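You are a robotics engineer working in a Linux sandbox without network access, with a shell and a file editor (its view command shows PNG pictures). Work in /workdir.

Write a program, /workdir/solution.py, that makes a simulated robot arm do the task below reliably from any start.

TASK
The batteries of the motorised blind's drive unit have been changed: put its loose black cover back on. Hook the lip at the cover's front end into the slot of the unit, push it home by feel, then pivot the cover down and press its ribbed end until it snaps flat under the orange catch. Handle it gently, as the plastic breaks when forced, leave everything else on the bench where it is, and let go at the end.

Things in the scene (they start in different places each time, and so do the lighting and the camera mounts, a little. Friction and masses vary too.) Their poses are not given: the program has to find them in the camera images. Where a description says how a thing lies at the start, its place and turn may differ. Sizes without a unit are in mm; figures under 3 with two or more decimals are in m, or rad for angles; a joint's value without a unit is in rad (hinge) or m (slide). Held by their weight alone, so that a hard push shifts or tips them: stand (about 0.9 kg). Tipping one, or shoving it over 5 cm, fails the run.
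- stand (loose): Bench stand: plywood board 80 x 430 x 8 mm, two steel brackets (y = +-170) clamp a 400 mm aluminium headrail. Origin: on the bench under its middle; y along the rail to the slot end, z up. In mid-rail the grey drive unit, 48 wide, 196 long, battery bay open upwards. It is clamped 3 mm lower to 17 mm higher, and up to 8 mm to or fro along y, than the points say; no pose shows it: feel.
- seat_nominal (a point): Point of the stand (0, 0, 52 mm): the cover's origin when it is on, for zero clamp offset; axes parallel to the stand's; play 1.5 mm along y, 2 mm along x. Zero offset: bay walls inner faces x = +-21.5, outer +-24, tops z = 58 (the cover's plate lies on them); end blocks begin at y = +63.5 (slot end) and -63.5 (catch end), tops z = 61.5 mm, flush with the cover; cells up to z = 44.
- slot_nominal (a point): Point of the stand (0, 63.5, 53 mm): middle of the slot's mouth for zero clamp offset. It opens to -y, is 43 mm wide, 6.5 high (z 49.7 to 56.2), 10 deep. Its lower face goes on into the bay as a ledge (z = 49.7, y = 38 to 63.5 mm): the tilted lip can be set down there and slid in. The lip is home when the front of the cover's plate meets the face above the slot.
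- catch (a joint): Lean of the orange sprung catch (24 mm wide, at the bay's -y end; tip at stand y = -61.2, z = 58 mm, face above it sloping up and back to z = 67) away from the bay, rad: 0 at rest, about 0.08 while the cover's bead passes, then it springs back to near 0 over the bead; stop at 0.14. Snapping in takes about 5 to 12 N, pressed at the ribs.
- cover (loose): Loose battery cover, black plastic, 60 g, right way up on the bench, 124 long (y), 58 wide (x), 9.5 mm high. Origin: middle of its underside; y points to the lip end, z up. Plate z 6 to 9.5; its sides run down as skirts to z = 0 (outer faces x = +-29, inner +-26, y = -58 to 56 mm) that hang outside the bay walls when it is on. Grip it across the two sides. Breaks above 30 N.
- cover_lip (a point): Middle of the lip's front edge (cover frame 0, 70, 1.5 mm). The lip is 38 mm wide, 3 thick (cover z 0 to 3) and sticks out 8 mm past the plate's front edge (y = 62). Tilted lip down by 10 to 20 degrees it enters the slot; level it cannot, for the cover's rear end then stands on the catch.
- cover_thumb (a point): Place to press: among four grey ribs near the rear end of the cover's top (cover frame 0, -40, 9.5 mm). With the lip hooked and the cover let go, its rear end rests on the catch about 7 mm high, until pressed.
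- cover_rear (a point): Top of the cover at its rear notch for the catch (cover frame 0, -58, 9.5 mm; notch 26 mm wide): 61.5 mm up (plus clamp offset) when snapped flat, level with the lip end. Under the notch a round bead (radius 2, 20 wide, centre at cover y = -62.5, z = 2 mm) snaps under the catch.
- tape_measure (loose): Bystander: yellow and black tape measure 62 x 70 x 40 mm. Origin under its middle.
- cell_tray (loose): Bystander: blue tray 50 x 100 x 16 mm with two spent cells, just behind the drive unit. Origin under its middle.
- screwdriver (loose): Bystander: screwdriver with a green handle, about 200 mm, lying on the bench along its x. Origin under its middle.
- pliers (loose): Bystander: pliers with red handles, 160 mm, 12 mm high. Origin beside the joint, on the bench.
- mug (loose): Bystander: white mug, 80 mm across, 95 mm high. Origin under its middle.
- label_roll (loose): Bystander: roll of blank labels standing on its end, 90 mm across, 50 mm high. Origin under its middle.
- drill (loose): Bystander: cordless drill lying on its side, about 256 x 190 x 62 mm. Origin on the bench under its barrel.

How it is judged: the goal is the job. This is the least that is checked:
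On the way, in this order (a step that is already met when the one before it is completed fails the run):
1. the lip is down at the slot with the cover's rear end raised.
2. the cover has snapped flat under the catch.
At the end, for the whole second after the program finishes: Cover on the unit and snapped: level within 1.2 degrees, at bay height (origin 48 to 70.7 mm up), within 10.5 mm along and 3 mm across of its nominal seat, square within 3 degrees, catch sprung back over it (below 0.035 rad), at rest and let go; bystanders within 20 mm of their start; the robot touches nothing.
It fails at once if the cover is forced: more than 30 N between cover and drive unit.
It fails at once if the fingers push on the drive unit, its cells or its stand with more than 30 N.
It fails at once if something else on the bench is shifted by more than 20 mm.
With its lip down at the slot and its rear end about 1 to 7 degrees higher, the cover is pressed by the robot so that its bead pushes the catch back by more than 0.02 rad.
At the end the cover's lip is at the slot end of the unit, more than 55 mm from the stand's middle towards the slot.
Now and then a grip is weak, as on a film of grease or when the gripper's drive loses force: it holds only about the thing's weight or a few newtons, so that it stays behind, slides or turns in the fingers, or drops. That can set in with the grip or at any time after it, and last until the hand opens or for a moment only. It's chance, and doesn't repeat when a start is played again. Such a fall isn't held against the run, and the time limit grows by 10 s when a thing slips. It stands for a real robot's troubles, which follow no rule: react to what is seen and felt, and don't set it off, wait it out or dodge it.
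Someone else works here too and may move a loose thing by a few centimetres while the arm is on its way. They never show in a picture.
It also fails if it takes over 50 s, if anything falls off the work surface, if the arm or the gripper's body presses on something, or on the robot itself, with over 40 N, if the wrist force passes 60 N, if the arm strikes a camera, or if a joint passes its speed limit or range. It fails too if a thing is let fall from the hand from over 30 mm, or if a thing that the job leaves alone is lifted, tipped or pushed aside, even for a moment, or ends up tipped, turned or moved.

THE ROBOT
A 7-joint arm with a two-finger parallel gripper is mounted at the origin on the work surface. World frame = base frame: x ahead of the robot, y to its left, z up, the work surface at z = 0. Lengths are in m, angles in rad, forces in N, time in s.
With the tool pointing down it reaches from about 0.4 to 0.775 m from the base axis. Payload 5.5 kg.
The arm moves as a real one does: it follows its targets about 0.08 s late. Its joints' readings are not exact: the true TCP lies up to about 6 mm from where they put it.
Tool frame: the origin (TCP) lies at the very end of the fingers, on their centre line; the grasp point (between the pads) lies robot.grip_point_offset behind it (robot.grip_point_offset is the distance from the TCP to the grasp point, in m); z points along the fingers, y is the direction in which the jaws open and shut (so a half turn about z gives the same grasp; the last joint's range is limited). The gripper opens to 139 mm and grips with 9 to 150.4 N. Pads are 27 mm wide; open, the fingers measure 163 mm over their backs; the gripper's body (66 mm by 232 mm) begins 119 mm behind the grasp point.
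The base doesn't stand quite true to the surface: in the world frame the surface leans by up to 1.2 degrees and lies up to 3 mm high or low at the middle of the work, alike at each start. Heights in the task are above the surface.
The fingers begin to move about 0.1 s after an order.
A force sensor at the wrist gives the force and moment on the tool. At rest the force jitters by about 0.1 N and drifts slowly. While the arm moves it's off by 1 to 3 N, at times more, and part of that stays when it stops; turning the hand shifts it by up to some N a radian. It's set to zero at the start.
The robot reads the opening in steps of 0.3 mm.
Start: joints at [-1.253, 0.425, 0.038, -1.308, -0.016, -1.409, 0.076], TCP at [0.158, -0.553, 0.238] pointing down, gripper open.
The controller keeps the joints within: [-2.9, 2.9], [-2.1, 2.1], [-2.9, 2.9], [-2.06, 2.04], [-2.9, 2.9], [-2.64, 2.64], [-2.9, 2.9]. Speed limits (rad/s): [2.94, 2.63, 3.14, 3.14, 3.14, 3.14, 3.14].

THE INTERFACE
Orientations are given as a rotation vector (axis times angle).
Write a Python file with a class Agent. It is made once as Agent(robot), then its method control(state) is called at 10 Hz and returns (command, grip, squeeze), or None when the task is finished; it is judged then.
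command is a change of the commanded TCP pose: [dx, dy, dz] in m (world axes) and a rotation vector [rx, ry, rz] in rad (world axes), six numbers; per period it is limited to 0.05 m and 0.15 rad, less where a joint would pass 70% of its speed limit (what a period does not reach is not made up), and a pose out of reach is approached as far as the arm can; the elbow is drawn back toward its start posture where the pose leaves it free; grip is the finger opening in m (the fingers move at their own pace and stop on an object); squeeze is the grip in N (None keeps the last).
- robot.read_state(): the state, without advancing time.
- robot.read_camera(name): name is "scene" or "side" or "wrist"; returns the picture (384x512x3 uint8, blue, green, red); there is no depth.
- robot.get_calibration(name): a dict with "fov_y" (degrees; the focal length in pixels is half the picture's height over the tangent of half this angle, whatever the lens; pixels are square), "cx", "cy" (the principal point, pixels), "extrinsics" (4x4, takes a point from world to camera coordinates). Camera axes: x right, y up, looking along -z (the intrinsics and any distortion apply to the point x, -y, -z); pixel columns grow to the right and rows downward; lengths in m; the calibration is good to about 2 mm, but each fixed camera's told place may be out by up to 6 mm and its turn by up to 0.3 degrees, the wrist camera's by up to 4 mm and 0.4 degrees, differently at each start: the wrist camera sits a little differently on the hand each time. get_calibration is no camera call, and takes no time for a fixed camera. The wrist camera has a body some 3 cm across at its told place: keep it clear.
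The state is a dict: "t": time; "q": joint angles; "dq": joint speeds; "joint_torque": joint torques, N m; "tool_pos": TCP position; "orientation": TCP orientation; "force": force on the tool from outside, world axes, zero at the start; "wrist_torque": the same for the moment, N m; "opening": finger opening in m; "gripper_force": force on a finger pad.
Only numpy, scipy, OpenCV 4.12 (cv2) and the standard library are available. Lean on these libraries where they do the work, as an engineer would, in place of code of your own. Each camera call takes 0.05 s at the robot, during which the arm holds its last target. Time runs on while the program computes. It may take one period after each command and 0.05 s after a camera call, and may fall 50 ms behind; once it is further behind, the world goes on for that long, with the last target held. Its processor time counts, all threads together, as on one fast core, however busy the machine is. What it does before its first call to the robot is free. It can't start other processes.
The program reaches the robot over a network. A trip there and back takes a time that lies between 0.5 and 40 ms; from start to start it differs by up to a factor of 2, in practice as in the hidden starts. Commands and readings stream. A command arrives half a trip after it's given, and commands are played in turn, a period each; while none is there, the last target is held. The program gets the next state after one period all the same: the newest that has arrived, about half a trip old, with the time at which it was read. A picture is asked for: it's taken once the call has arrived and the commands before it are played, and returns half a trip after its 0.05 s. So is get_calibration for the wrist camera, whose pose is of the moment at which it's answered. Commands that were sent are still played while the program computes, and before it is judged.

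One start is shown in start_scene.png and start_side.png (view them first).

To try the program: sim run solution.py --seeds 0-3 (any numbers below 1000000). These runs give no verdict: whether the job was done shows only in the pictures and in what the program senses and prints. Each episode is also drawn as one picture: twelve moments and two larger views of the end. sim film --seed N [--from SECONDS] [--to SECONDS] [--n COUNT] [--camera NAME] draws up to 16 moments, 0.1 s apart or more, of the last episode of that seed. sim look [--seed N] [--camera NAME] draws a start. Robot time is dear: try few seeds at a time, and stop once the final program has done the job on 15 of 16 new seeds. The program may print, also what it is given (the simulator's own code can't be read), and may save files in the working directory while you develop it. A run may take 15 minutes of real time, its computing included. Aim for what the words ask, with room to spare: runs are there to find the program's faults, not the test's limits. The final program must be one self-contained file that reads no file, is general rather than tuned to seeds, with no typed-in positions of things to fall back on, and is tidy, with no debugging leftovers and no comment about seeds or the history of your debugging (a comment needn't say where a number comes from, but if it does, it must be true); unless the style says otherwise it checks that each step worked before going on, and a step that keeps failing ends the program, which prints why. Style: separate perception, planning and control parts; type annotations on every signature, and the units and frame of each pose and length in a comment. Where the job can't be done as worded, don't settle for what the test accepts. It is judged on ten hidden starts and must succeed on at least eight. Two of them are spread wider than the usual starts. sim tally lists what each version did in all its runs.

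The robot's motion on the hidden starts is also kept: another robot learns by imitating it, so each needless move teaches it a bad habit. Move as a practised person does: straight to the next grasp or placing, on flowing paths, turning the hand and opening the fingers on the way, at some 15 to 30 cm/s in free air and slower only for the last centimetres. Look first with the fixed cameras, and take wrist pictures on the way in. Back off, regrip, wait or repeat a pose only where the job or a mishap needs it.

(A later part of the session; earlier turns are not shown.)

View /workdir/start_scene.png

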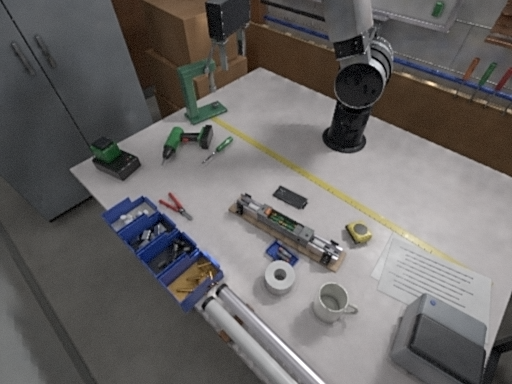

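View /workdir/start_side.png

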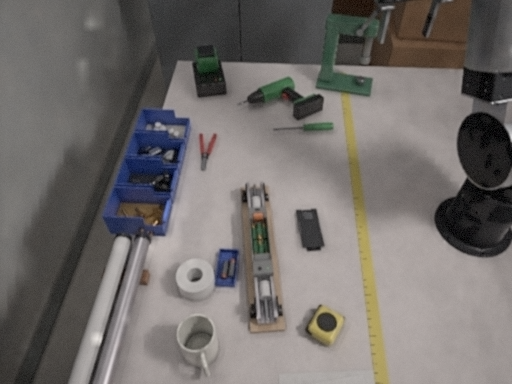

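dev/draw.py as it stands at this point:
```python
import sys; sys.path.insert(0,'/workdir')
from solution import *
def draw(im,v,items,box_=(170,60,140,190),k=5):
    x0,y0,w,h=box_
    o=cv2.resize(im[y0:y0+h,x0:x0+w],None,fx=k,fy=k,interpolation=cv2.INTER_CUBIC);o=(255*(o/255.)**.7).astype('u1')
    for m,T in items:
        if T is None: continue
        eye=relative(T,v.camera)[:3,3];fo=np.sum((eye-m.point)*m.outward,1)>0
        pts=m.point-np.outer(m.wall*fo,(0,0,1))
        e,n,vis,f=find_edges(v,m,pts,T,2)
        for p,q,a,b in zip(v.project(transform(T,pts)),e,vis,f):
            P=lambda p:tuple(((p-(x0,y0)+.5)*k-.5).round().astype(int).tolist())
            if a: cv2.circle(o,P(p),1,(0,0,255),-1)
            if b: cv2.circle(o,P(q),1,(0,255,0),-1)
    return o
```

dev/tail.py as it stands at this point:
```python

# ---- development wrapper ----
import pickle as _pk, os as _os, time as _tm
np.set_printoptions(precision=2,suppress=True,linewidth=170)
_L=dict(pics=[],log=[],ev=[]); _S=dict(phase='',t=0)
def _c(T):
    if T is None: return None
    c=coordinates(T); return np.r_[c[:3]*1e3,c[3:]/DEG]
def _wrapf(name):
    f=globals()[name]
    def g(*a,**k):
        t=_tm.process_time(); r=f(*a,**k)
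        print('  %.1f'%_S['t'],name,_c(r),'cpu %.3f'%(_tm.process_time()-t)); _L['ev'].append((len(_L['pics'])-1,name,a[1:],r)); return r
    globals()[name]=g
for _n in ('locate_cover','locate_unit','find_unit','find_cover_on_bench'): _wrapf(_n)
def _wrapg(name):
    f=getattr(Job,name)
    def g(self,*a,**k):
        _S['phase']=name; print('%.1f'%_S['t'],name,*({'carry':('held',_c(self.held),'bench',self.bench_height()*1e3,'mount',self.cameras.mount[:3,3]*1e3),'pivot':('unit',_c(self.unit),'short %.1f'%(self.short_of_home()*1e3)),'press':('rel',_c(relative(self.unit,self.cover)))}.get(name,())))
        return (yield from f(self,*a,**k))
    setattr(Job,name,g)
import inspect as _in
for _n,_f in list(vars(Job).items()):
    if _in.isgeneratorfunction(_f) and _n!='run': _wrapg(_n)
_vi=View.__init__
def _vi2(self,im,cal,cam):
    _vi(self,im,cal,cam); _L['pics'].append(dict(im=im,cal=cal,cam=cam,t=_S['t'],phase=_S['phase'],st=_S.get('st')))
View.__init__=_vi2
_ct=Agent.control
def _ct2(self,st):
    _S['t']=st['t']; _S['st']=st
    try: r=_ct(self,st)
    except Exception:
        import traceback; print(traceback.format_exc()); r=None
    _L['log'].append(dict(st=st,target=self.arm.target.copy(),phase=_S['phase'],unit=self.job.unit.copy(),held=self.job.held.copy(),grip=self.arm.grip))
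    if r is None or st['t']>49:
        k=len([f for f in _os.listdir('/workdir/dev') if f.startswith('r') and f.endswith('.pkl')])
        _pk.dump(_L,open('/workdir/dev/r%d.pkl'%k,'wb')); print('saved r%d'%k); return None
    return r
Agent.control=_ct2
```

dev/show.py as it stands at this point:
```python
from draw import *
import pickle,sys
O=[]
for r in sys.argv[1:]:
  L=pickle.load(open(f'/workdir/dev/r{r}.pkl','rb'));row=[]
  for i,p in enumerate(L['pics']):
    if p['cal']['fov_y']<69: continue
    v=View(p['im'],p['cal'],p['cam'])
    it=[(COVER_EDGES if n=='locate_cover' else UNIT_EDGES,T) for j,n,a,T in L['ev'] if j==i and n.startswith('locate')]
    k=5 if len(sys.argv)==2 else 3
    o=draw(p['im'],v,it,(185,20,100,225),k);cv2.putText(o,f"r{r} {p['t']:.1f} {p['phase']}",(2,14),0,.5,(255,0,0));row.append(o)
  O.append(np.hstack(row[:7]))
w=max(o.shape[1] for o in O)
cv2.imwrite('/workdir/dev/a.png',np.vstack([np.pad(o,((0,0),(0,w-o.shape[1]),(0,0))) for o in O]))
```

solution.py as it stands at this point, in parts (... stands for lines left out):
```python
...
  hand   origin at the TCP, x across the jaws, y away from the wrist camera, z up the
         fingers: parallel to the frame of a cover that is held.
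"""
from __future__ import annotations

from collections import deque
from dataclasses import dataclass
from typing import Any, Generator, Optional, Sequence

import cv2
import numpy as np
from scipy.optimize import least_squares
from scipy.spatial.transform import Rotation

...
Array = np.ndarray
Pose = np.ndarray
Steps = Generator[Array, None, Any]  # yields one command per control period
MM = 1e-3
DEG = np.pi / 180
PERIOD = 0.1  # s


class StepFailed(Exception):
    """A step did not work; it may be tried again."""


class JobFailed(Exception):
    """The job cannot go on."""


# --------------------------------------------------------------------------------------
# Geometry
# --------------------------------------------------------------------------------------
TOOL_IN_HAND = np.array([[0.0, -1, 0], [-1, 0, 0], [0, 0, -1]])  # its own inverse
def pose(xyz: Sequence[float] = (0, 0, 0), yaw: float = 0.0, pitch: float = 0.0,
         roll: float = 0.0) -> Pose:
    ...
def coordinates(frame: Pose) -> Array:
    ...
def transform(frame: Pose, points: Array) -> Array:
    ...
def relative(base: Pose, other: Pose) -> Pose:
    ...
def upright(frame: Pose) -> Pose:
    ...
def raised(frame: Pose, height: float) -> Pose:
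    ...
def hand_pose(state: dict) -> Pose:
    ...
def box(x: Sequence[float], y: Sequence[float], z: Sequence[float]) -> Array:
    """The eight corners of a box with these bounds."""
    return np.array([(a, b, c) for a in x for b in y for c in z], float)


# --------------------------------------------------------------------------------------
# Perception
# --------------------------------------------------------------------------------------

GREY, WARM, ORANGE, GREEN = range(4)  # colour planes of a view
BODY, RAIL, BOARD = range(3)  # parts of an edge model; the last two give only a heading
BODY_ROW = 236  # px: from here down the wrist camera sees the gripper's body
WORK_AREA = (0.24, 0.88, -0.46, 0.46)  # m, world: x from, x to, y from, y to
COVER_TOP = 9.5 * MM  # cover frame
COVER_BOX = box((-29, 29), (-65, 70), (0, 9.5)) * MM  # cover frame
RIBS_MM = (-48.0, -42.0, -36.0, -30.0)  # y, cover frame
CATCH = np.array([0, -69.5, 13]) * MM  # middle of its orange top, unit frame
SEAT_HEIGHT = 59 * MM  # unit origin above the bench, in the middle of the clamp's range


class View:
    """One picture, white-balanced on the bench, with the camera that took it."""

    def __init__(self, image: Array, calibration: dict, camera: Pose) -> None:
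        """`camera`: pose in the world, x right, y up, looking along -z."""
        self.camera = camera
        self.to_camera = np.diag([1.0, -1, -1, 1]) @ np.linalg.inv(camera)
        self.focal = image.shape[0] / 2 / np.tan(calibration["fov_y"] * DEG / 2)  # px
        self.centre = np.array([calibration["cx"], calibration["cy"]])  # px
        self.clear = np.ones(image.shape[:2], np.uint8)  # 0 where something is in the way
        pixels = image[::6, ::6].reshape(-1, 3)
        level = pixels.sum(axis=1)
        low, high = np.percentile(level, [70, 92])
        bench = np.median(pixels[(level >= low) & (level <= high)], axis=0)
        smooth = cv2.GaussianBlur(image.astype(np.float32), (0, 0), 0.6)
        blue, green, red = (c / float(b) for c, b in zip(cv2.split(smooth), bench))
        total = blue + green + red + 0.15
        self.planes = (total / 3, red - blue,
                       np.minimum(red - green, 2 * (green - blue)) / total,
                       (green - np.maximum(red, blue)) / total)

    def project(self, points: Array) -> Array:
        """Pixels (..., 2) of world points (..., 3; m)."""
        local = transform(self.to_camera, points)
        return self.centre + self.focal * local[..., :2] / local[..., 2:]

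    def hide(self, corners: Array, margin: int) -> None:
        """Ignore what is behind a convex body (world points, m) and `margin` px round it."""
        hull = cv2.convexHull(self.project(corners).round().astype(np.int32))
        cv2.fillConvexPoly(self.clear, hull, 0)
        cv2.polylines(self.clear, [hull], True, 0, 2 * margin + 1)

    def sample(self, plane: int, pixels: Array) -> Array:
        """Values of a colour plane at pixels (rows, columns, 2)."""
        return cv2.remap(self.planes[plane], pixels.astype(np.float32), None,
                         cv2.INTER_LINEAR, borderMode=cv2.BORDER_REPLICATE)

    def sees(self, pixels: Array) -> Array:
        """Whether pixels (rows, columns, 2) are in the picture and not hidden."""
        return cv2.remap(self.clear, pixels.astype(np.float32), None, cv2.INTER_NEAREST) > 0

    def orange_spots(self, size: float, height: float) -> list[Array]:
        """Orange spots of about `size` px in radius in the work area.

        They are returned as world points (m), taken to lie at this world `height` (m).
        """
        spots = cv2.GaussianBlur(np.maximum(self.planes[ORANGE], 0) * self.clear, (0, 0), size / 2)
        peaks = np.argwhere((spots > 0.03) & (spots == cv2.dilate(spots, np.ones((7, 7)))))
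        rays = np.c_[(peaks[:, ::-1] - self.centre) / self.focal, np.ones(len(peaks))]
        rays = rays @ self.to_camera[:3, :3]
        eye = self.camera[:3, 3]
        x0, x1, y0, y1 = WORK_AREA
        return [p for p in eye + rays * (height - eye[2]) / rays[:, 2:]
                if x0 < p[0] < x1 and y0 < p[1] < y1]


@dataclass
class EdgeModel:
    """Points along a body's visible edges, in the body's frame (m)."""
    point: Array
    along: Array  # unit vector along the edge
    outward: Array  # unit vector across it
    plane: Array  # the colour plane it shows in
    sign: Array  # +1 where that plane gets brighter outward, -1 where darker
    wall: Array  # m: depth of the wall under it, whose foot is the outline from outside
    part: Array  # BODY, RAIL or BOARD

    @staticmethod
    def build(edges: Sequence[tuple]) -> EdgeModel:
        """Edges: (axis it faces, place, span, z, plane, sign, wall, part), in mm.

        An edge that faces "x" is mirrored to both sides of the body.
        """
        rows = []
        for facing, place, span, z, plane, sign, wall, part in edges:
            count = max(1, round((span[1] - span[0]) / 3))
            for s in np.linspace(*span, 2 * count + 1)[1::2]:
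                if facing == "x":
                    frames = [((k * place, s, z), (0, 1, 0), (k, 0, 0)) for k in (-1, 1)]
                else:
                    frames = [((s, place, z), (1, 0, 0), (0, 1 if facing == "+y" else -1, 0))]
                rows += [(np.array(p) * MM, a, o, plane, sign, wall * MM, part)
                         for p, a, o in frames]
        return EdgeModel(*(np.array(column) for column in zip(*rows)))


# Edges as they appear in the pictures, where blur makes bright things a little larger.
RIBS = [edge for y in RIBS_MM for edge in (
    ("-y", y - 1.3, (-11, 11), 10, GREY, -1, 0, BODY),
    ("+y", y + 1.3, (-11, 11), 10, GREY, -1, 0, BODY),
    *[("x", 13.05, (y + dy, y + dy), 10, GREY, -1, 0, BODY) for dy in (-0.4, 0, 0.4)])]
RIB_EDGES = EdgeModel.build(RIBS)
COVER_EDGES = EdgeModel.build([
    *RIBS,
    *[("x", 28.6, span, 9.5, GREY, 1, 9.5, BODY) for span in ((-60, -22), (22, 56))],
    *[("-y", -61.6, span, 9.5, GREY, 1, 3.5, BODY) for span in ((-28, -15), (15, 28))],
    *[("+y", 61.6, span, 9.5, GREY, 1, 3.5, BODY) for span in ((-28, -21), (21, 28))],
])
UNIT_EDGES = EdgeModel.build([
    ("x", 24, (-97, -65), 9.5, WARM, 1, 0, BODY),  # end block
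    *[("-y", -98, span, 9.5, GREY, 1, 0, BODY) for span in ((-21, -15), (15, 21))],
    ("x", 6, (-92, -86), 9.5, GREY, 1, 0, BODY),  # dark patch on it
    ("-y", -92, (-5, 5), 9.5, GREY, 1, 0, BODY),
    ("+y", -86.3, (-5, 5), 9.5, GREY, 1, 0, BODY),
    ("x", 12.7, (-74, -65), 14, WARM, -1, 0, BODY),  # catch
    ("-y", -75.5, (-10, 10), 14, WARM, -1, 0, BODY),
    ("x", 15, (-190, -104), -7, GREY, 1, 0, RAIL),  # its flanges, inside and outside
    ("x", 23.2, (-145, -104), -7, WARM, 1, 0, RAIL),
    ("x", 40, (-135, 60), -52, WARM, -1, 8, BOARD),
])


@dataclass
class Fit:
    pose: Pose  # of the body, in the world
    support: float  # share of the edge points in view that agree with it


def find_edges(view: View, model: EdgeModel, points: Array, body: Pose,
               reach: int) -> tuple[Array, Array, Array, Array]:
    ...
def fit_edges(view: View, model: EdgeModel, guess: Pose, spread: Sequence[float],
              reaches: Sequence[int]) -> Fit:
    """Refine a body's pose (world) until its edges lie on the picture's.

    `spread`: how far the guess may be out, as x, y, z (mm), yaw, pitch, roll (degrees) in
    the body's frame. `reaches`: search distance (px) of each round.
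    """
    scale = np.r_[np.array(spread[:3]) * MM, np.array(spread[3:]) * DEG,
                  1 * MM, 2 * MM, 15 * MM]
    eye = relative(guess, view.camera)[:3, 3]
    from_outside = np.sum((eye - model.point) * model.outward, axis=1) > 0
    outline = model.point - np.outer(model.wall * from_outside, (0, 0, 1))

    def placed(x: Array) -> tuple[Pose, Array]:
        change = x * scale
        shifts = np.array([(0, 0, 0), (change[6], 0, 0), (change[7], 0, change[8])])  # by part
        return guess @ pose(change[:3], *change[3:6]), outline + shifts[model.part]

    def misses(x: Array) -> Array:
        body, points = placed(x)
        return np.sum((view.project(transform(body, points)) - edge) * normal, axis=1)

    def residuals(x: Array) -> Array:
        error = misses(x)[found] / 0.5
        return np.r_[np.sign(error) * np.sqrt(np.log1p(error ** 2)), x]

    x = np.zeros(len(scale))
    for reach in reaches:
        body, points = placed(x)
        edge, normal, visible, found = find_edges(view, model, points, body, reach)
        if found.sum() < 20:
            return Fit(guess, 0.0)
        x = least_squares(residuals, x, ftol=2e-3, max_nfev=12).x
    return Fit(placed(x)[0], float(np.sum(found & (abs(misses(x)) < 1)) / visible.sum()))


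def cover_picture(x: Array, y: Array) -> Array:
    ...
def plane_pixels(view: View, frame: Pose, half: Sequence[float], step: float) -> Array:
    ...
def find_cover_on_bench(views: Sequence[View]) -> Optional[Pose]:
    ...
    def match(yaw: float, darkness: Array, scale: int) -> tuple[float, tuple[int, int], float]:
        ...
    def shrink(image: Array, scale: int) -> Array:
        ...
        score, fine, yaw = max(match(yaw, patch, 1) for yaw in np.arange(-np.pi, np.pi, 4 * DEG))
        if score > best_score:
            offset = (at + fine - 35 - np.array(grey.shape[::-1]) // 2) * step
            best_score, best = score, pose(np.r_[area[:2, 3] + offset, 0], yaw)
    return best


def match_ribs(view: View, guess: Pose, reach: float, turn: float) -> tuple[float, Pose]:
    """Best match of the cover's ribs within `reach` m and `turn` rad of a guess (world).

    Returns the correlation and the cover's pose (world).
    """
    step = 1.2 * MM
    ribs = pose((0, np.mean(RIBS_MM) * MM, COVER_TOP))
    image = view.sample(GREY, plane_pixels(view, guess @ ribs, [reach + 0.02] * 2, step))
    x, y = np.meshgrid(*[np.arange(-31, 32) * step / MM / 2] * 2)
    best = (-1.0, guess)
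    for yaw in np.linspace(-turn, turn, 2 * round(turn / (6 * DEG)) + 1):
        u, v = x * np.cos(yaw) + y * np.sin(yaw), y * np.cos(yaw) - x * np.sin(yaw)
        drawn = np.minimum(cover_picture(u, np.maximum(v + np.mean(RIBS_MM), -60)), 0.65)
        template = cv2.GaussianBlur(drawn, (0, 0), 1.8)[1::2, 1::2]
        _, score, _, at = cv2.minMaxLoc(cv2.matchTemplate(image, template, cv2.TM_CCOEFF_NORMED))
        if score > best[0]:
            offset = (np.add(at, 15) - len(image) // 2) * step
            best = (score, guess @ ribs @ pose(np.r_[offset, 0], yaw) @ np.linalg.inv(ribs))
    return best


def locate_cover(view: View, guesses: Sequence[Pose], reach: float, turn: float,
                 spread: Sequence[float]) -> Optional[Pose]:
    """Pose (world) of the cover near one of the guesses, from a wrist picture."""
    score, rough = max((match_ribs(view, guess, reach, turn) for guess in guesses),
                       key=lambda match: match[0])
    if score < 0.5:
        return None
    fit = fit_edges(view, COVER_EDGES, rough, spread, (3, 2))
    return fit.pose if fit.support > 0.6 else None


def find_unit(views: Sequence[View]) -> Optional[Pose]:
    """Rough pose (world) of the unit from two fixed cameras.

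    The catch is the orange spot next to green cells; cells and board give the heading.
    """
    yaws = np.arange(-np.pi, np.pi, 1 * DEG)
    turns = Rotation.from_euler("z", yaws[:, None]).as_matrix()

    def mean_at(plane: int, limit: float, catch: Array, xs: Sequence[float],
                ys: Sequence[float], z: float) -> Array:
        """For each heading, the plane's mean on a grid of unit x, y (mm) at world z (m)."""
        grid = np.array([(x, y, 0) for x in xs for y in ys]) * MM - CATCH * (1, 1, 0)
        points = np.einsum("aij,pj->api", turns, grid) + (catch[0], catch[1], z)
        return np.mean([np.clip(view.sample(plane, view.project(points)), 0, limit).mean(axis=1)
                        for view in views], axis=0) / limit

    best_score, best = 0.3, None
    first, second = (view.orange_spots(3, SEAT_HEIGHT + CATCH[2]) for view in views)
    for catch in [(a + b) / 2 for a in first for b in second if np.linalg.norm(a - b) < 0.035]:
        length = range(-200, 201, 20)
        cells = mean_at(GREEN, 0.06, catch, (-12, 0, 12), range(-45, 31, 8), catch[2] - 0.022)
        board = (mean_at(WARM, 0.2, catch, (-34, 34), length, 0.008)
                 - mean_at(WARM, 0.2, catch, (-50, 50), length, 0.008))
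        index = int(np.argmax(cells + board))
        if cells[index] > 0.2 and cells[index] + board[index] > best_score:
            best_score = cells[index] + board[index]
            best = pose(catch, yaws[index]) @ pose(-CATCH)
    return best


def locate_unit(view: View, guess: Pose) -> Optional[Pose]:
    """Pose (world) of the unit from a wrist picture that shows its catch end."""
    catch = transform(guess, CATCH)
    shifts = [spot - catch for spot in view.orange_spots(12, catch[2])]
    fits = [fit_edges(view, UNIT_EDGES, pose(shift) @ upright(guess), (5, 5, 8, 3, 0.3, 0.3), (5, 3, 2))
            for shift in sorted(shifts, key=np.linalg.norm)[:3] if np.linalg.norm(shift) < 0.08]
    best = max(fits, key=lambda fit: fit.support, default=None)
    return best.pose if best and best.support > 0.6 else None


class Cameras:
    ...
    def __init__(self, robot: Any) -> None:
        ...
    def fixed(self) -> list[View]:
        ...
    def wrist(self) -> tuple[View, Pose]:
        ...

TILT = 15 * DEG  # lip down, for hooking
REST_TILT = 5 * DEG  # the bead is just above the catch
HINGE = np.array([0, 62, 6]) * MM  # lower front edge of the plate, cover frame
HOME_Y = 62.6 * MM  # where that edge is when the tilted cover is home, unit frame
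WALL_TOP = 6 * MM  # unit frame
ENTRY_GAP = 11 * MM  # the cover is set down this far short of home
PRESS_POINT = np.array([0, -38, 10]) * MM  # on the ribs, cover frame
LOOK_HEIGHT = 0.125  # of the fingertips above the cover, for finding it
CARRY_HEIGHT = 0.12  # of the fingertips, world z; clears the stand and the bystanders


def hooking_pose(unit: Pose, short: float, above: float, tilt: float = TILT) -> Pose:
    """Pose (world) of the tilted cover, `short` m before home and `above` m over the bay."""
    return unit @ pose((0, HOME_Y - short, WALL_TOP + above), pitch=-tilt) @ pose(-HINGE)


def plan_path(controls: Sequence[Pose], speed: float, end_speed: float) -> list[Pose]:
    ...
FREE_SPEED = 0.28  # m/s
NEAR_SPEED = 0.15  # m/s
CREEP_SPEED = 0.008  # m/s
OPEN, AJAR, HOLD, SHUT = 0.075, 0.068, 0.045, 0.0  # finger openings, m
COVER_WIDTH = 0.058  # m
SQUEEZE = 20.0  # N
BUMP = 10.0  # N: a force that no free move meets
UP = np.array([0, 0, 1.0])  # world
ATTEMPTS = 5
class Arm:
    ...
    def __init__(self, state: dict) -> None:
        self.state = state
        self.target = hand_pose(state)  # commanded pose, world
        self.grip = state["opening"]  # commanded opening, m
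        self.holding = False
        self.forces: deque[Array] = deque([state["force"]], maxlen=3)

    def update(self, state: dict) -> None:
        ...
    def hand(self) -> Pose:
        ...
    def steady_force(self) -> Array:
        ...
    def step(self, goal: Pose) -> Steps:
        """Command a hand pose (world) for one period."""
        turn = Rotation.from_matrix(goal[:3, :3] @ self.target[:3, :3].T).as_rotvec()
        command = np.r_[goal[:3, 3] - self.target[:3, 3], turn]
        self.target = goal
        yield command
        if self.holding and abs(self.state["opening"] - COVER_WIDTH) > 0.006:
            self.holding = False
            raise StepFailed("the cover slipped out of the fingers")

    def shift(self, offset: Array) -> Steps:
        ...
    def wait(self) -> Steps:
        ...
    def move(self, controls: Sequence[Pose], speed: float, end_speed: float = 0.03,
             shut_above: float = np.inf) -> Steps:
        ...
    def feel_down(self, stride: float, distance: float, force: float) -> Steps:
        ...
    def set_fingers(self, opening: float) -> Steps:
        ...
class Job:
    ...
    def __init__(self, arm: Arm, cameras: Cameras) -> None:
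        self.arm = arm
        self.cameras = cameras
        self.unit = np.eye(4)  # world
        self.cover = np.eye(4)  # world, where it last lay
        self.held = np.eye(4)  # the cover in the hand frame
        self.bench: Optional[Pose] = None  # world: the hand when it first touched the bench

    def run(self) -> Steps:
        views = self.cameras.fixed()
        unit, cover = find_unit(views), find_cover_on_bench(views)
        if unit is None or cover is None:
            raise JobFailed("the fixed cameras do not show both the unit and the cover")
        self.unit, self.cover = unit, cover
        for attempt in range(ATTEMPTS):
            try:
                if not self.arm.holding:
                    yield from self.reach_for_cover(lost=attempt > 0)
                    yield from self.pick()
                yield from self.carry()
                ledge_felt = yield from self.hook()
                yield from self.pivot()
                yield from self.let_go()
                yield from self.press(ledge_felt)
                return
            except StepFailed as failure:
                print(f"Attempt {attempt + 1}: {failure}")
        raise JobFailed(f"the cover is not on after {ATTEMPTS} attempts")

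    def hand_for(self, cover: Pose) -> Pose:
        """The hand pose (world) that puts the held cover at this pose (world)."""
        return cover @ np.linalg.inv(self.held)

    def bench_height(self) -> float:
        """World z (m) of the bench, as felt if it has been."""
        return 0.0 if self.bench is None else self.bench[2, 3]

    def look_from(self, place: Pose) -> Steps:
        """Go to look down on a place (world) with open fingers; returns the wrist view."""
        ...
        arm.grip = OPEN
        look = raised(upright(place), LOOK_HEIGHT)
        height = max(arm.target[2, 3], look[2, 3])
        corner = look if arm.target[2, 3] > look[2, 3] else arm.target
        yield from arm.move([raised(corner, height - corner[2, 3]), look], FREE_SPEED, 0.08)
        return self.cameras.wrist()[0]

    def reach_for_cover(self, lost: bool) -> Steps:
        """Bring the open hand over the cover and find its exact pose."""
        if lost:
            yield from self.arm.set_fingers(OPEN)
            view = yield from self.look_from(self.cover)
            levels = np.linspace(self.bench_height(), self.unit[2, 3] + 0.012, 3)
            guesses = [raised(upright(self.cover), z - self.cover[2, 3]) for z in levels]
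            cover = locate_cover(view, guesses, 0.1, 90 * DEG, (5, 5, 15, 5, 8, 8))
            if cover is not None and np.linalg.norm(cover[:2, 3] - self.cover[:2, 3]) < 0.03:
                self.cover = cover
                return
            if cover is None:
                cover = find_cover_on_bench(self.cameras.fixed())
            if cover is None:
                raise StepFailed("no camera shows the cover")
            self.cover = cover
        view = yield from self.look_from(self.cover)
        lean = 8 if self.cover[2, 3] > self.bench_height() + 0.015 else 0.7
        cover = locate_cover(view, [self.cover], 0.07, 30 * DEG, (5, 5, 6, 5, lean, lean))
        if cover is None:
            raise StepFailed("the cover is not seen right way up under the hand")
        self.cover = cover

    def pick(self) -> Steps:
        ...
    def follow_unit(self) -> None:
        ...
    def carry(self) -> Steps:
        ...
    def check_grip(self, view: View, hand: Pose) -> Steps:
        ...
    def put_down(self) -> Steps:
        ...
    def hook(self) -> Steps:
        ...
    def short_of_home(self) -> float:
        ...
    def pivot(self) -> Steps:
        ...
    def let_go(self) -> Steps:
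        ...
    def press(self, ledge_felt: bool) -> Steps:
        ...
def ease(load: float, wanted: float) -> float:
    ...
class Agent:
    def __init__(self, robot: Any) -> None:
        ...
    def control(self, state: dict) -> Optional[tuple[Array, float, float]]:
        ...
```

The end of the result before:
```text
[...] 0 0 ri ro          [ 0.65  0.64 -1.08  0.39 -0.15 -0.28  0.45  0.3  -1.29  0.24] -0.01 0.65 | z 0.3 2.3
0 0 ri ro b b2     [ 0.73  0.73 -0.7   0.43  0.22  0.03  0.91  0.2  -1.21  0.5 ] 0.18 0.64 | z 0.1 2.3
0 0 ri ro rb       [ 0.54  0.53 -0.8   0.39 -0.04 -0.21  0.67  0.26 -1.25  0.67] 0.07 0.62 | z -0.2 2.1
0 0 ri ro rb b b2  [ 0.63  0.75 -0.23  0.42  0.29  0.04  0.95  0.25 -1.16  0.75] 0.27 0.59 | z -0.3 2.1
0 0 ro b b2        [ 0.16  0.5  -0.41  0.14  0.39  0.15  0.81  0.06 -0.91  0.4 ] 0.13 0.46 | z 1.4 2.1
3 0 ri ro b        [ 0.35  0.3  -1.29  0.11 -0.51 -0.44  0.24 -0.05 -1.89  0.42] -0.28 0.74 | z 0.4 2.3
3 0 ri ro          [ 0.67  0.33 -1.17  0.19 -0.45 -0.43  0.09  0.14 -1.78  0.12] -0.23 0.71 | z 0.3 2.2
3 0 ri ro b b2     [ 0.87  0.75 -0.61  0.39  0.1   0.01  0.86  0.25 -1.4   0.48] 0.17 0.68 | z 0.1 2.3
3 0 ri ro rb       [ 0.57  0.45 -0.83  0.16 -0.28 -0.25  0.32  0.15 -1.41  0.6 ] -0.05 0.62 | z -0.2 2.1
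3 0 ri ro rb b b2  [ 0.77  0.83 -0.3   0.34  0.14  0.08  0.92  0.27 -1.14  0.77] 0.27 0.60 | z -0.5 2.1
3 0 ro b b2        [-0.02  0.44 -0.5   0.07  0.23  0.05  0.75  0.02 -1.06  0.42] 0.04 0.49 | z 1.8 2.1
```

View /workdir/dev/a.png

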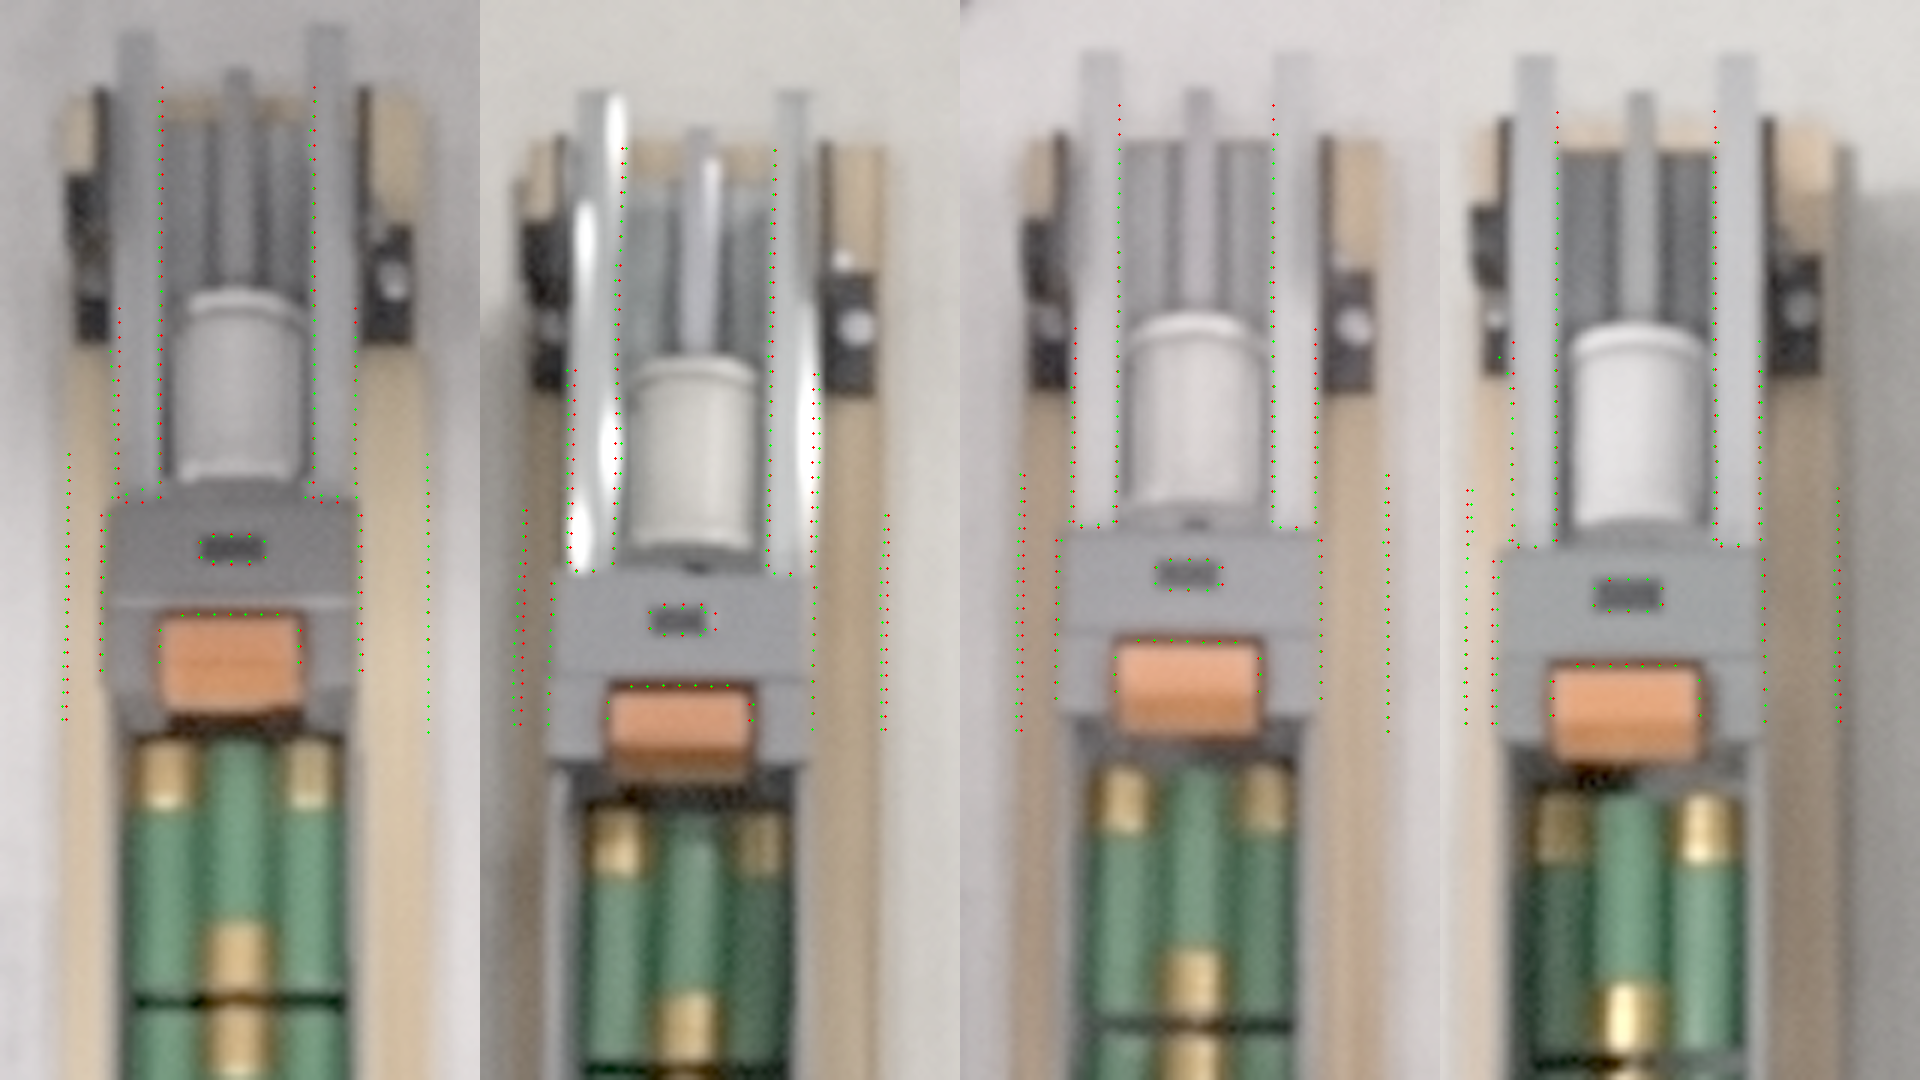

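```bash
cd /workdir; python3 - <<'E'
s=open('solution.py').read()
def cut(a,b,new):
    global s
    i=s.index(a); j=s.index(b,i); s=s[:i]+new+s[j:]
def rep(a,b):
    global s
    assert a in s,a
    s=s.replace(a,b)
rep("BODY, RAIL, BOARD = range(3)  # parts of an edge model; the last two give only a heading\n","")
rep("    part: Array  # BODY, RAIL or BOARD\n","    floating: Array  # 1 where it only gives a heading, for its height is not known\n")
cut('    @staticmethod\n    def build','        rows = []','''    @staticmethod
    def build(edges: Sequence[Edge]) -> EdgeModel:
''')
rep("for facing, place, span, z, plane, sign, wall, part in edges","for facing, place, span, z, plane, sign, wall, floating in edges")
rep("wall * MM, part)","wall * MM, floating)")
rep('@dataclass\nclass EdgeModel','''class Edge(NamedTuple):
    """A straight, level edge of a body; lengths in mm, in the body's frame."""
    facing: str  # "+y", "-y", or "x" for a pair on both sides of the body
    place: float  # along the axis it faces
    span: tuple[float, float]  # along the other axis
    z: float
    plane: int  # the colour plane it shows in
    sign: int  # +1 where that plane gets brighter outward, -1 where darker
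    wall: float = 0.0  # depth of the wall under it, whose foot is the outline from outside
    floating: bool = False  # its height is not known, so it only gives a heading


@dataclass
class EdgeModel''')
cut('    plane: Array  # the colour','    @staticmethod','''    plane: Array  # this and the rest as in Edge
    sign: Array
    wall: Array
    floating: Array

''')
rep("Generator, Optional","Generator, NamedTuple, Optional")
cut('RIBS = [edge','@dataclass\nclass Fit','''RIBS = [edge for y in RIBS_MM for edge in (
    Edge("-y", y - 1.3, (-11, 11), 10, GREY, -1),
    Edge("+y", y + 1.3, (-11, 11), 10, GREY, -1),
    *[Edge("x", 13.05, (y + dy, y + dy), 10, GREY, -1) for dy in (-0.4, 0, 0.4)])]
OUTLINE = [
    *[Edge("x", 28.6, span, 9.5, GREY, 1, 9.5) for span in ((-60, -22), (22, 56))],
    *[Edge("-y", -61.6, span, 9.5, GREY, 1, 3.5) for span in ((-28, -15), (15, 28))],
    *[Edge("+y", 61.6, span, 9.5, GREY, 1, 3.5) for span in ((-28, -21), (21, 28))]]
RIB_EDGES, OUTLINE_EDGES, COVER_EDGES = map(EdgeModel.build, (RIBS, OUTLINE, RIBS + OUTLINE))
UNIT_EDGES = EdgeModel.build([
    Edge("x", 23.85, (-97, -65), 9.5, WARM, 1),  # end block
    *[Edge("-y", -98, span, 9.5, GREY, 1) for span in ((-21, -15), (15, 21))],
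    Edge("x", 6, (-92, -86), 9.5, GREY, 1),  # dark patch on it
    Edge("-y", -92, (-5, 5), 9.5, GREY, 1),
    Edge("+y", -86.3, (-5, 5), 9.5, GREY, 1),
    Edge("x", 12.6, (-74, -65), 14, WARM, -1),  # catch
    Edge("-y", -75.5, (-10, 10), 14, WARM, -1),
    Edge("x", 14.9, (-180, -104), -7, GREY, 1),  # rail: inside its flanges,
    Edge("x", 23.05, (-138, -104), -7, WARM, 1),  # against the board
    Edge("x", 23.05, (-185, -162), -7, GREY, -1),  # and against the bracket
    *[Edge("x", 40, span, -52, WARM, -1, 8, True) for span in ((-210, -192), (-135, 60))],  # board
])


''')
rep("np.array(spread[3:]) * DEG,\n                  1 * MM, 2 * MM, 15 * MM]","np.array(spread[3:]) * DEG, 2 * MM, 15 * MM]")
cut("        shifts = np.array([(0, 0, 0)","    def misses",'''        return (guess @ pose(change[:3], *change[3:6]),
                outline + np.outer(model.floating, (change[6], 0, change[7])))

''')
cut("def match_ribs","def find_unit",'''def match_ribs(view: View, guess: Pose, reach: float, turn: float) -> tuple[float, Pose]:
    """Best match of the cover's ribs within `reach` m and `turn` rad of a guess (world).

    Returns the correlation and the cover's pose (world). Only fine detail is compared, so
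    that shadows do not count.
    """
    def detail(image: Array, size: float) -> Array:
        return image - cv2.GaussianBlur(image, (0, 0), size)

    step = 1.2 * MM
    ribs = pose((0, np.mean(RIBS_MM) * MM, COVER_TOP))
    pixels = plane_pixels(view, guess @ ribs, [reach + 0.02] * 2, step)
    image = detail(np.log(view.sample(GREY, pixels) + 0.05), 1.5).clip(-0.1, 0.1) * view.sees(pixels)
    energy = np.sqrt(cv2.boxFilter(image ** 2 + 5e-5, -1, (31, 31), normalize=False))
    x, y = np.meshgrid(*[np.arange(-31, 32) * step / MM / 2] * 2)
    best = (-1.0, guess)
    for yaw in np.linspace(-turn, turn, 2 * round(turn / (6 * DEG)) + 1):
        u, v = x * np.cos(yaw) + y * np.sin(yaw), y * np.cos(yaw) - x * np.sin(yaw)
        drawn = cover_picture(u, np.maximum(v + np.mean(RIBS_MM), -60))
        template = detail(cv2.GaussianBlur(drawn, (0, 0), 1.8), 3.0)[1::2, 1::2]
        scores = cv2.filter2D(image, -1, template / np.linalg.norm(template)) / energy
        _, score, _, at = cv2.minMaxLoc(scores[15:-15, 15:-15])
        if score > best[0]:
            offset = (np.add(at, 15) - len(image) // 2) * step
            best = (score, guess @ ribs @ pose(np.r_[offset, 0], yaw) @ np.linalg.inv(ribs))
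    return best


def locate_cover(view: View, guesses: Sequence[Pose], reach: float, turn: float,
                 spread: Sequence[float], model: EdgeModel = RIB_EDGES) -> Optional[Pose]:
    """Pose (world) of the cover near one of the guesses, from a wrist picture.

    The ribs are used, as shadows do not widen them; the outline when glare hides them.
    """
    score, rough = max((match_ribs(view, guess, reach, turn) for guess in guesses),
                       key=lambda match: match[0])
    if score > 0.45:
        fit = fit_edges(view, model, rough, spread, (3, 2))
        if fit.support > 0.6:
            return fit.pose
    fit = fit_edges(view, OUTLINE_EDGES, guesses[0], spread, (9, 4, 2))
    return fit.pose if fit.support > 0.8 else None


def lip_forward(view: View, cover: Pose) -> Pose:
    """The cover's pose (world) or its half turn about the ribs, whichever the outline fits."""
    ribs = pose((0, np.mean(RIBS_MM) * MM, 0))
    turned = cover @ ribs @ pose(yaw=np.pi) @ np.linalg.inv(ribs)
    same, other = (fit_edges(view, OUTLINE_EDGES, guess, (1, 1, 3, 1, 1, 1), (3, 2)).support
                   for guess in (cover, turned))
    return turned if other > same + 0.15 and same < 0.6 else cover


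''')
rep("CATCH = np.array([0, -69.5, 13]) * MM  # middle of its orange top, unit frame\n","CATCH = np.array([0, -69.5, 13]) * MM  # middle of its orange top, unit frame\nCATCH_FACE = np.array([0, -62, 10]) * MM  # what cameras at the slot end see of it\n")
rep("- CATCH * (1, 1, 0)","- CATCH_FACE * (1, 1, 0)");rep("SEAT_HEIGHT + CATCH[2]","SEAT_HEIGHT + CATCH_FACE[2]");rep("pose(-CATCH)","pose(-CATCH_FACE)");rep("catch[2] - 0.022","catch[2] - 0.019")
rep("view.orange_spots(12, catch[2])","view.orange_spots(10, catch[2])")
rep('class JobFailed','class Slipped(StepFailed):\n    """The cover has left the fingers."""\n\n\nclass JobFailed')
rep('''            self.holding = False
            raise StepFailed("the cover slipped''','''            raise Slipped("the cover slipped''')
rep("CARRY_HEIGHT = 0.12  # of the fingertips, world z; clears the stand and the bystanders\n","BENCH_DOUBT = 0.0105  # how far above z = 0 the bench's lean and the joints' errors may put it\n")
rep("LOOK_HEIGHT = 0.125  # of","LOOK_HEIGHT = 0.125  # m, of");rep("BENCH_DOUBT = 0.0105  # how","BENCH_DOUBT = 0.0105  # m: how")
rep("        self.bench: Optional[Pose] = None  # world: the hand when it first touched the bench\n","        self.bench: Optional[Pose] = None  # world: the hand when it first touched the bench\n        self.zero = np.zeros(3)  # N, world: the force reading just before the lip touched\n")
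cut("                ledge_felt = yield from self.hook()","        raise JobFailed(f",'''                yield from self.hook()
                yield from self.pivot()
                yield from self.let_go()
                yield from self.press()
                return
            except StepFailed as failure:
                print(f"Attempt {attempt + 1}: {failure}")
                if isinstance(failure, Slipped):
                    self.cover = self.held_cover()
                    self.arm.holding = False
''')
rep("    def bench_height(",'''    def held_cover(self) -> Pose:
        """Pose (world) of the cover in the fingers."""
        return self.arm.hand @ self.held

    def hinge(self) -> Array:
        """The held cover's lower front edge (m, unit frame)."""
        return transform(relative(self.unit, self.held_cover()), HINGE)

    def bench_height(''')
cut("    def reach_for_cover","def ease(",'''    def on_bench(self) -> bool:
        return self.cover[2, 3] < self.bench_height() + 0.022

    def reach_for_cover(self, lost: bool) -> Steps:
        """Bring the open hand over the cover and find its exact pose."""
        if lost and (yield from self.search_for_cover()):
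            return
        view = yield from self.look_from(self.cover)
        lean = 0.5 if self.on_bench() else 8
        cover = locate_cover(view, [self.cover], 0.07, 30 * DEG, (5, 5, 3, 5, lean, lean),
                             RIB_EDGES if self.on_bench() else COVER_EDGES)
        if cover is None:
            raise StepFailed("the cover is not seen right way up under the hand")
        self.cover = lip_forward(view, cover)

    def search_for_cover(self) -> Steps:
        """Look where the cover was lost. Returns whether it lies right under the hand."""
        yield from self.arm.set_fingers(OPEN)
        levels = np.linspace(self.bench_height(), self.unit[2, 3] + 0.012, 3)
        if abs(relative(self.unit, self.cover)[0, 3]) < 0.07:
            levels = levels[::-1]
        guesses = [raised(upright(self.cover), z - self.cover[2, 3]) for z in levels]
        view = yield from self.look_from(guesses[0])
        cover = locate_cover(view, guesses, 0.1, 90 * DEG, (5, 5, 15, 5, 5, 5))
        if cover is not None:
            cover = lip_forward(view, cover)
            self.cover = fit_edges(view, COVER_EDGES, cover, (2, 2, 4, 2, 8, 8), (3, 2)).pose
            return np.linalg.norm(cover[:2, 3] - guesses[0][:2, 3]) < 0.03
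        cover = find_cover_on_bench(self.cameras.fixed())
        if cover is None:
            raise StepFailed("no camera shows the cover")
        self.cover = raised(cover, self.bench_height())
        return False

    def pick(self) -> Steps:
        """Grip the cover across its sides and measure how it sits in the fingers."""
        arm = self.arm
        on_bench, first = self.on_bench(), self.bench is None
        if on_bench:
            start = BENCH_DOUBT if first else self.bench_height() + 5 * MM
            above = raised(upright(self.cover), start - self.cover[2, 3])
        else:
            above = raised(self.cover, 10 * MM)
        yield from arm.move([raised(above, 0.05), above], FREE_SPEED, CREEP_SPEED)
        touched, _ = yield from arm.feel_down(0.5 * MM, 2 * BENCH_DOUBT if on_bench else 0.014, 2)
        if on_bench and not touched:
            raise StepFailed("the fingers did not find the bench")
        low = arm.hand
        arm.grip = HOLD
        if touched:
            yield from arm.shift((low[2, 3] + 0.3 * MM - arm.target[2, 3]) * UP)
        if first:
            self.follow_unit()
        yield from arm.set_fingers(HOLD)
        if abs(arm.state["opening"] - COVER_WIDTH) > 0.003:
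            raise StepFailed("the fingers did not close on the cover's sides")
        view, hand = self.cameras.wrist()
        guess = raised(hand, low[2, 3] - hand[2, 3] if on_bench else 3 * MM)
        seen = locate_cover(view, [guess], 0.015, 0, (5, 5, 4, 1, 0.1 if on_bench else 3, 0.1))
        if seen is None:
            raise StepFailed("the cover is not seen in the fingers")
        self.held = relative(hand, seen)
        if first:
            # The cover is centred in the jaws and on the bench: the rest is the camera's error.
            error = pose((-self.held[0, 3], 0, low[2, 3] - seen[2, 3]))
            self.cameras.mount, self.held = error @ self.cameras.mount, error @ self.held
            self.bench = low
            self.unit = raised(self.unit, low[2, 3])
        arm.holding = True

    def follow_unit(self) -> None:
        """Check with the fixed cameras whether the stand has been moved."""
        unit = find_unit(self.cameras.fixed())
        if unit is not None and np.linalg.norm(unit[:2, 3] - self.unit[:2, 3]) > 0.012:
            self.unit = raised(unit, self.bench_height())

    def back_out(self) -> Steps:
        """If the held cover's lip is in the slot, raise the rear end and draw the lip out."""
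        x, y, z = self.hinge() - (0, HOME_Y, WALL_TOP)
        if abs(x) < 6 * MM and abs(z) < 6 * MM and -ENTRY_GAP < y < 4 * MM:
            tilted = self.pivoted(self.arm.target, 0.8 * TILT)
            drawn = pose(-(ENTRY_GAP + y) * self.unit[:3, 1] + MM * UP) @ tilted
            yield from self.arm.move([tilted, tilted, drawn], NEAR_SPEED / 2)

    def carry(self) -> Steps:
        """Bring the tilted cover over the bay, and find cover and unit in one picture."""
        arm = self.arm
        yield from self.back_out()
        ahead, above = VIEWPOINT
        for _ in range(3):
            over = self.hand_for(hooking_pose(self.unit, -ahead, above))
            controls = [over]
            if arm.target[2, 3] < over[2, 3] - 0.015:
                top = raised(arm.target, over[2, 3] + 0.01 - arm.target[2, 3])
                controls = [top, top, over]
            yield from arm.move(controls, FREE_SPEED)
            yield from arm.wait()
            view, hand = self.cameras.wrist()
            if not self.follow_grip(view, hand):
                yield from self.put_down()
                raise StepFailed("the cover turned in the fingers")
            view.hide(transform(hand @ self.held, COVER_BOX), 3)
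            unit = locate_unit(view, self.unit)
            if unit is not None:
                self.unit = unit
                if abs(self.hinge()[0]) < 0.02 and (ahead, above) == VIEWPOINT:
                    return
            ahead, above = WIDE_VIEWPOINT if unit is None else VIEWPOINT
        self.follow_unit()
        raise StepFailed("the unit is not seen under the hand")

    def follow_grip(self, view: View, hand: Pose) -> bool:
        """Allow for a cover that has slid or turned in the fingers; False if too far.

        `hand`: its pose (world) in that wrist view.
        """
        expected = hand @ self.held
        seen = locate_cover(view, [expected], 0.006, 0, (2, 5, 4, 0.5, 0.1, 0.1))
        if seen is not None:
            x, y, z = relative(expected, seen)[:3, 3]
            if abs(x) < 0.7 * MM and abs(y) < 0.7 * MM and abs(z) < 2.2 * MM:
                return True
        guesses = [expected @ pose(pitch=pitch * DEG) for pitch in (0, -12, 12, -24, 24)]
        seen = locate_cover(view, guesses, 0.03, 0, (2, 5, 2, 1, 10, 1), COVER_EDGES)
        if seen is None or abs(coordinates(relative(hand, seen))[4]) > 20 * DEG:
            return False
        self.held = relative(hand, seen)
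        return True

    def put_down(self) -> Steps:
        """Lay the cover back where it was first picked up."""
        arm = self.arm
        top = raised(self.bench, arm.target[2, 3] + 0.03 - self.bench[2, 3])
        yield from arm.move([raised(arm.target, 0.04), top, top, raised(self.bench, 0.07)],
                            FREE_SPEED)
        yield from arm.feel_down(3 * MM, 0.063, 6)
        self.cover = self.bench
        arm.holding = False

    def hook(self) -> Steps:
        """Set the lip down on the ledge and slide it home into the slot."""
        arm = self.arm
        yield from arm.move([self.hand_for(hooking_pose(self.unit, ENTRY_GAP, above))
                             for above in (0.025, 0.005)], NEAR_SPEED, CREEP_SPEED)
        on_ledge, self.zero = yield from arm.feel_down(0.9 * MM, 14 * MM, 1.2)
        for _ in range(2):
            self.check_grip()
            before = self.hinge()
            if before[1] > HOME_Y - 1.5 * MM:
                break
            yield from self.slide_home(on_ledge)
            if on_ledge:
                self.unit = raised(self.unit, self.hinge()[2] - WALL_TOP)
        if self.hinge()[1] < HOME_Y - 3.5 * MM:
            raise StepFailed("the lip caught before it was home")

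    def check_grip(self) -> None:
        """Look whether a touch has moved the cover in the fingers."""
        if not self.follow_grip(*self.cameras.wrist()):
            raise Slipped("the cover turned in the fingers")

    def slide_home(self, on_ledge: bool) -> Steps:
        """Push the cover along the unit, bearing lightly on the ledge, until it stops."""
        ahead = self.unit[:3, 1]
        load = self.arm.state["force"] - self.zero
        for _ in range(30):
            short = HOME_Y - self.hinge()[1]
            stride = 1.6 * MM if short > 4.5 * MM else 0.6 * MM
            yield from self.arm.shift(stride * ahead + on_ledge * ease(load @ UP, 1.5) * UP)
            load = self.arm.state["force"] - self.zero
            if -load @ ahead > 1.3 + 0.5 * max(load @ UP, 0) or short < -3 * MM:
                return

    def pivoted(self, hand: Pose, tilt: float) -> Pose:
        """The hand pose (world) turned about the cover's front edge to this tilt (rad)."""
        hinge = hand @ self.held @ pose(HINGE)
        turn = -coordinates(relative(self.unit, hinge))[4] - tilt
        return hinge @ pose(pitch=turn) @ relative(hinge, hand)

    def pivot(self) -> Steps:
        """Turn the cover down until its rear end is at the catch, giving way to the unit."""
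        arm = self.arm
        ahead = self.unit[:3, 1]
        start = pose(-1.3 * MM * ahead + 0.3 * MM * UP) @ arm.target
        tilt = -coordinates(relative(self.unit, start @ self.held))[4]
        for share in (1 - np.cos(np.linspace(0, np.pi, 10)[1:])) / 2:
            yield from arm.step(self.pivoted(start, tilt - share * max(tilt - REST_TILT, 0)))
            load = arm.state["force"] - self.zero
            if load @ UP > (3 if share > 0.7 else 9):
                break
            start = pose(max(ease(load @ UP, 3), 0) * UP
                         - max(ease(-load @ ahead, 1.5), 0) * ahead) @ start

    def let_go(self) -> Steps:
        """Open the fingers and check that the cover lies hooked and square on the unit."""
        self.cover = self.held_cover()
        self.arm.holding = False
        yield from self.arm.set_fingers(AJAR)
        view, _ = self.cameras.wrist()
        cover = locate_cover(view, [self.cover], 0.02, 6 * DEG, (3, 5, 3, 3, 1, 0.5))
        if cover is None:
            raise StepFailed("the cover is not seen on the unit")
        self.cover = cover
        view.hide(transform(cover, COVER_BOX), 3)
        unit = fit_edges(view, UNIT_EDGES, self.unit, (2, 3, 1, 1, 0.3, 0.3), (4, 2)).pose
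        x, y, _, yaw, _, _ = coordinates(relative(unit, cover))
        if abs(x) > 3.2 * MM or abs(y) > 3.5 * MM or abs(yaw) > 3 * DEG:
            raise StepFailed("the cover does not lie hooked on the unit")

    def press(self) -> Steps:
        """Press the ribs with shut fingers until the cover is down, then withdraw.

        It is down when the catch has given way and the cover has then come to a firm stop,
        or when it stands firm at the seat's height.
        """
        arm = self.arm
        ribs = upright(self.cover @ pose(PRESS_POINT))
        seat = transform(self.unit, PRESS_POINT)[2]  # m, world z of the ribs when down
        yield from arm.move([raised(arm.target, 0.03), raised(ribs, 0.022), raised(ribs, 3.5 * MM)],
                            0.8 * NEAR_SPEED, CREEP_SPEED, shut_above=ribs[2, 3] - 1 * MM)
        yield from arm.shift(-0.6 * MM * UP)
        zero = arm.steady_force()
        touch, peak, load, gave_way = -np.inf, 0.0, 0.0, False
        while True:
            height = arm.hand[2, 3] - seat
            touch = max(touch, height) if load > 1 else touch
            peak = max(peak, load)
            gave_way = gave_way or (peak > 1.3 and load < peak / 2)
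            snapped = gave_way and touch - height > 4.5 * MM
            if load > (5 if snapped else 12) or height < -10 * MM:
                break
            near_stop = height < 1.5 * MM or load > 4
            yield from arm.shift(-(0.35 if near_stop else 0.6) * MM * UP)
            load = (arm.state["force"] - zero) @ UP
        yield from arm.move([raised(arm.target, 0.05)], NEAR_SPEED)
        if load < 5 or not (snapped or height < 2.5 * MM):
            raise StepFailed("the cover did not snap down")


''')
rep("PRESS_POINT =","""# Where the held cover lets the camera see the catch: m past home, m above the bay.
VIEWPOINT, WIDE_VIEWPOINT = (0.016, 0.032), (0.07, 0.06)
PRESS_POINT =""")
open('solution.py','w').write(s)
t=open('dev/tail.py').read()
t=t.replace("self.short_of_home()*1e3","(HOME_Y-self.hinge()[1])*1e3")
t+='''
_mr=match_ribs
def match_ribs(*a):
    r=_mr(*a); print('      ribs %.2f'%r[0],end=''); return r
'''
open('dev/tail.py','w').write(t)
E
cat > dev/t5.py <<'E'
from draw import *
import pickle
np.set_printoptions(precision=2,suppress=True,linewidth=170)
for r in range(6):
    L=pickle.load(open(f'dev/r{r}.pkl','rb'))
    for j,n,a,T in L['ev']:
        if n=='locate_cover' and L['pics'][j]['t']<14:
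            p=L['pics'][j];v=View(p['im'],p['cal'],p['cam']);v.clear[236:]=0
            sc,g=match_ribs(v,a[0][0],a[1],a[2]);c=locate_cover(v,a[0],a[1],a[2],a[3])
            print(r,p['phase'],round(sc,2),coordinates(relative(T,c))*[1e3,1e3,1e3,57,57,57],np.allclose(lip_forward(v,c),c),'neg %.2f'%match_ribs(v,pose((0.06,-.1,0))@a[0][0],.05,1.5)[0])
E
python3 dev/t5.py
```

```text
0 reach_for_cover 0.89 [-0.8  -0.5  -5.41  0.3  -0.34  0.14] True neg 0.27
0 pick 0.83 [-0.42 -0.98  0.37  0.2  -0.05  0.02] True neg 0.38
0 carry 0.89 [-0.23 -1.58  0.61 -0.11 -2.18 -0.03] True neg 0.46
0 press 0.94 [-0.59 -1.56  2.51  0.28 -1.15 -0.06] True neg 0.37
1 look_from 0.84 [-1.27 -1.51  8.72  0.8   0.04  0.25] True neg 0.30
1 pick 0.82 [ 0.16 -1.09  1.1  -0.44  0.01 -0.03] True neg 0.38
1 carry 0.89 [-0.08 -1.64  0.53 -0.12 -2.32 -0.04] True neg 0.41
1 let_go 0.8 [-0.13 -1.55  1.86  0.04 -1.61 -0.41] True neg 0.41
2 look_from 0.9 [-0.82 -1.39  7.37  0.06  0.19  0.06] True neg 0.40
2 pick 0.91 [-0.21 -1.07  1.34 -0.07  0.03 -0.02] True neg 0.62
2 carry 0.9 [-0.25 -1.71  0.9  -0.07 -2.52 -0.05] True neg 0.50
2 let_go 0.86 [-0.49 -1.78  2.87 -0.04 -1.99 -0.42] True neg 0.42
3 look_from 0.87 [  1.17   0.91 -13.25   0.6    0.23  -0.03] True neg 0.36
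3 pick 0.93 [ 3.48 -0.43 -3.36 -0.37  0.25  0.01] True neg 0.43
3 carry 0.94 [-0.11 -1.56  1.55 -0.03 -2.55 -0.07] True neg 0.32
3 carry 0.84 [-0.08 -1.46  1.35  0.06 -2.19 -0.6 ] True neg 0.43
3 let_go 0.8 [ 0.26 -0.93  2.74 -0.37 -0.59 -1.04] True neg 0.37
4 look_from 0.82 [-1.01 -1.17  3.21  0.79  0.04 -0.01] True neg 0.16
4 pick 0.95 [-0.51 -1.44  3.29  0.06 -0.01 -0.01] True neg 0.19
4 carry 0.9 [-0.23 -1.63  1.29 -0.1  -1.74 -0.04] True neg 0.41
4 carry 0.9 [-0.18 -1.56  1.47 -0.14 -1.45 -0.05] True neg 0.39
4 carry 0.9 [-0.22 -1.36  1.45 -0.09 -0.73 -0.04] True neg 0.34
5 look_from 0.86 [-0.41 -1.17  4.59  0.15  0.23 -0.08] True neg 0.25
5 pick 0.89 [ 0.05 -0.9  -0.54  0.02 -0.01 -0.02] True neg 0.33
5 carry 0.95 [-0.16 -1.35  1.45 -0.18 -0.79 -0.05] True neg 0.39
5 let_go 0.76 [-0.31 -1.48  1.57  0.09 -1.39 -0.29] True neg 0.36
```

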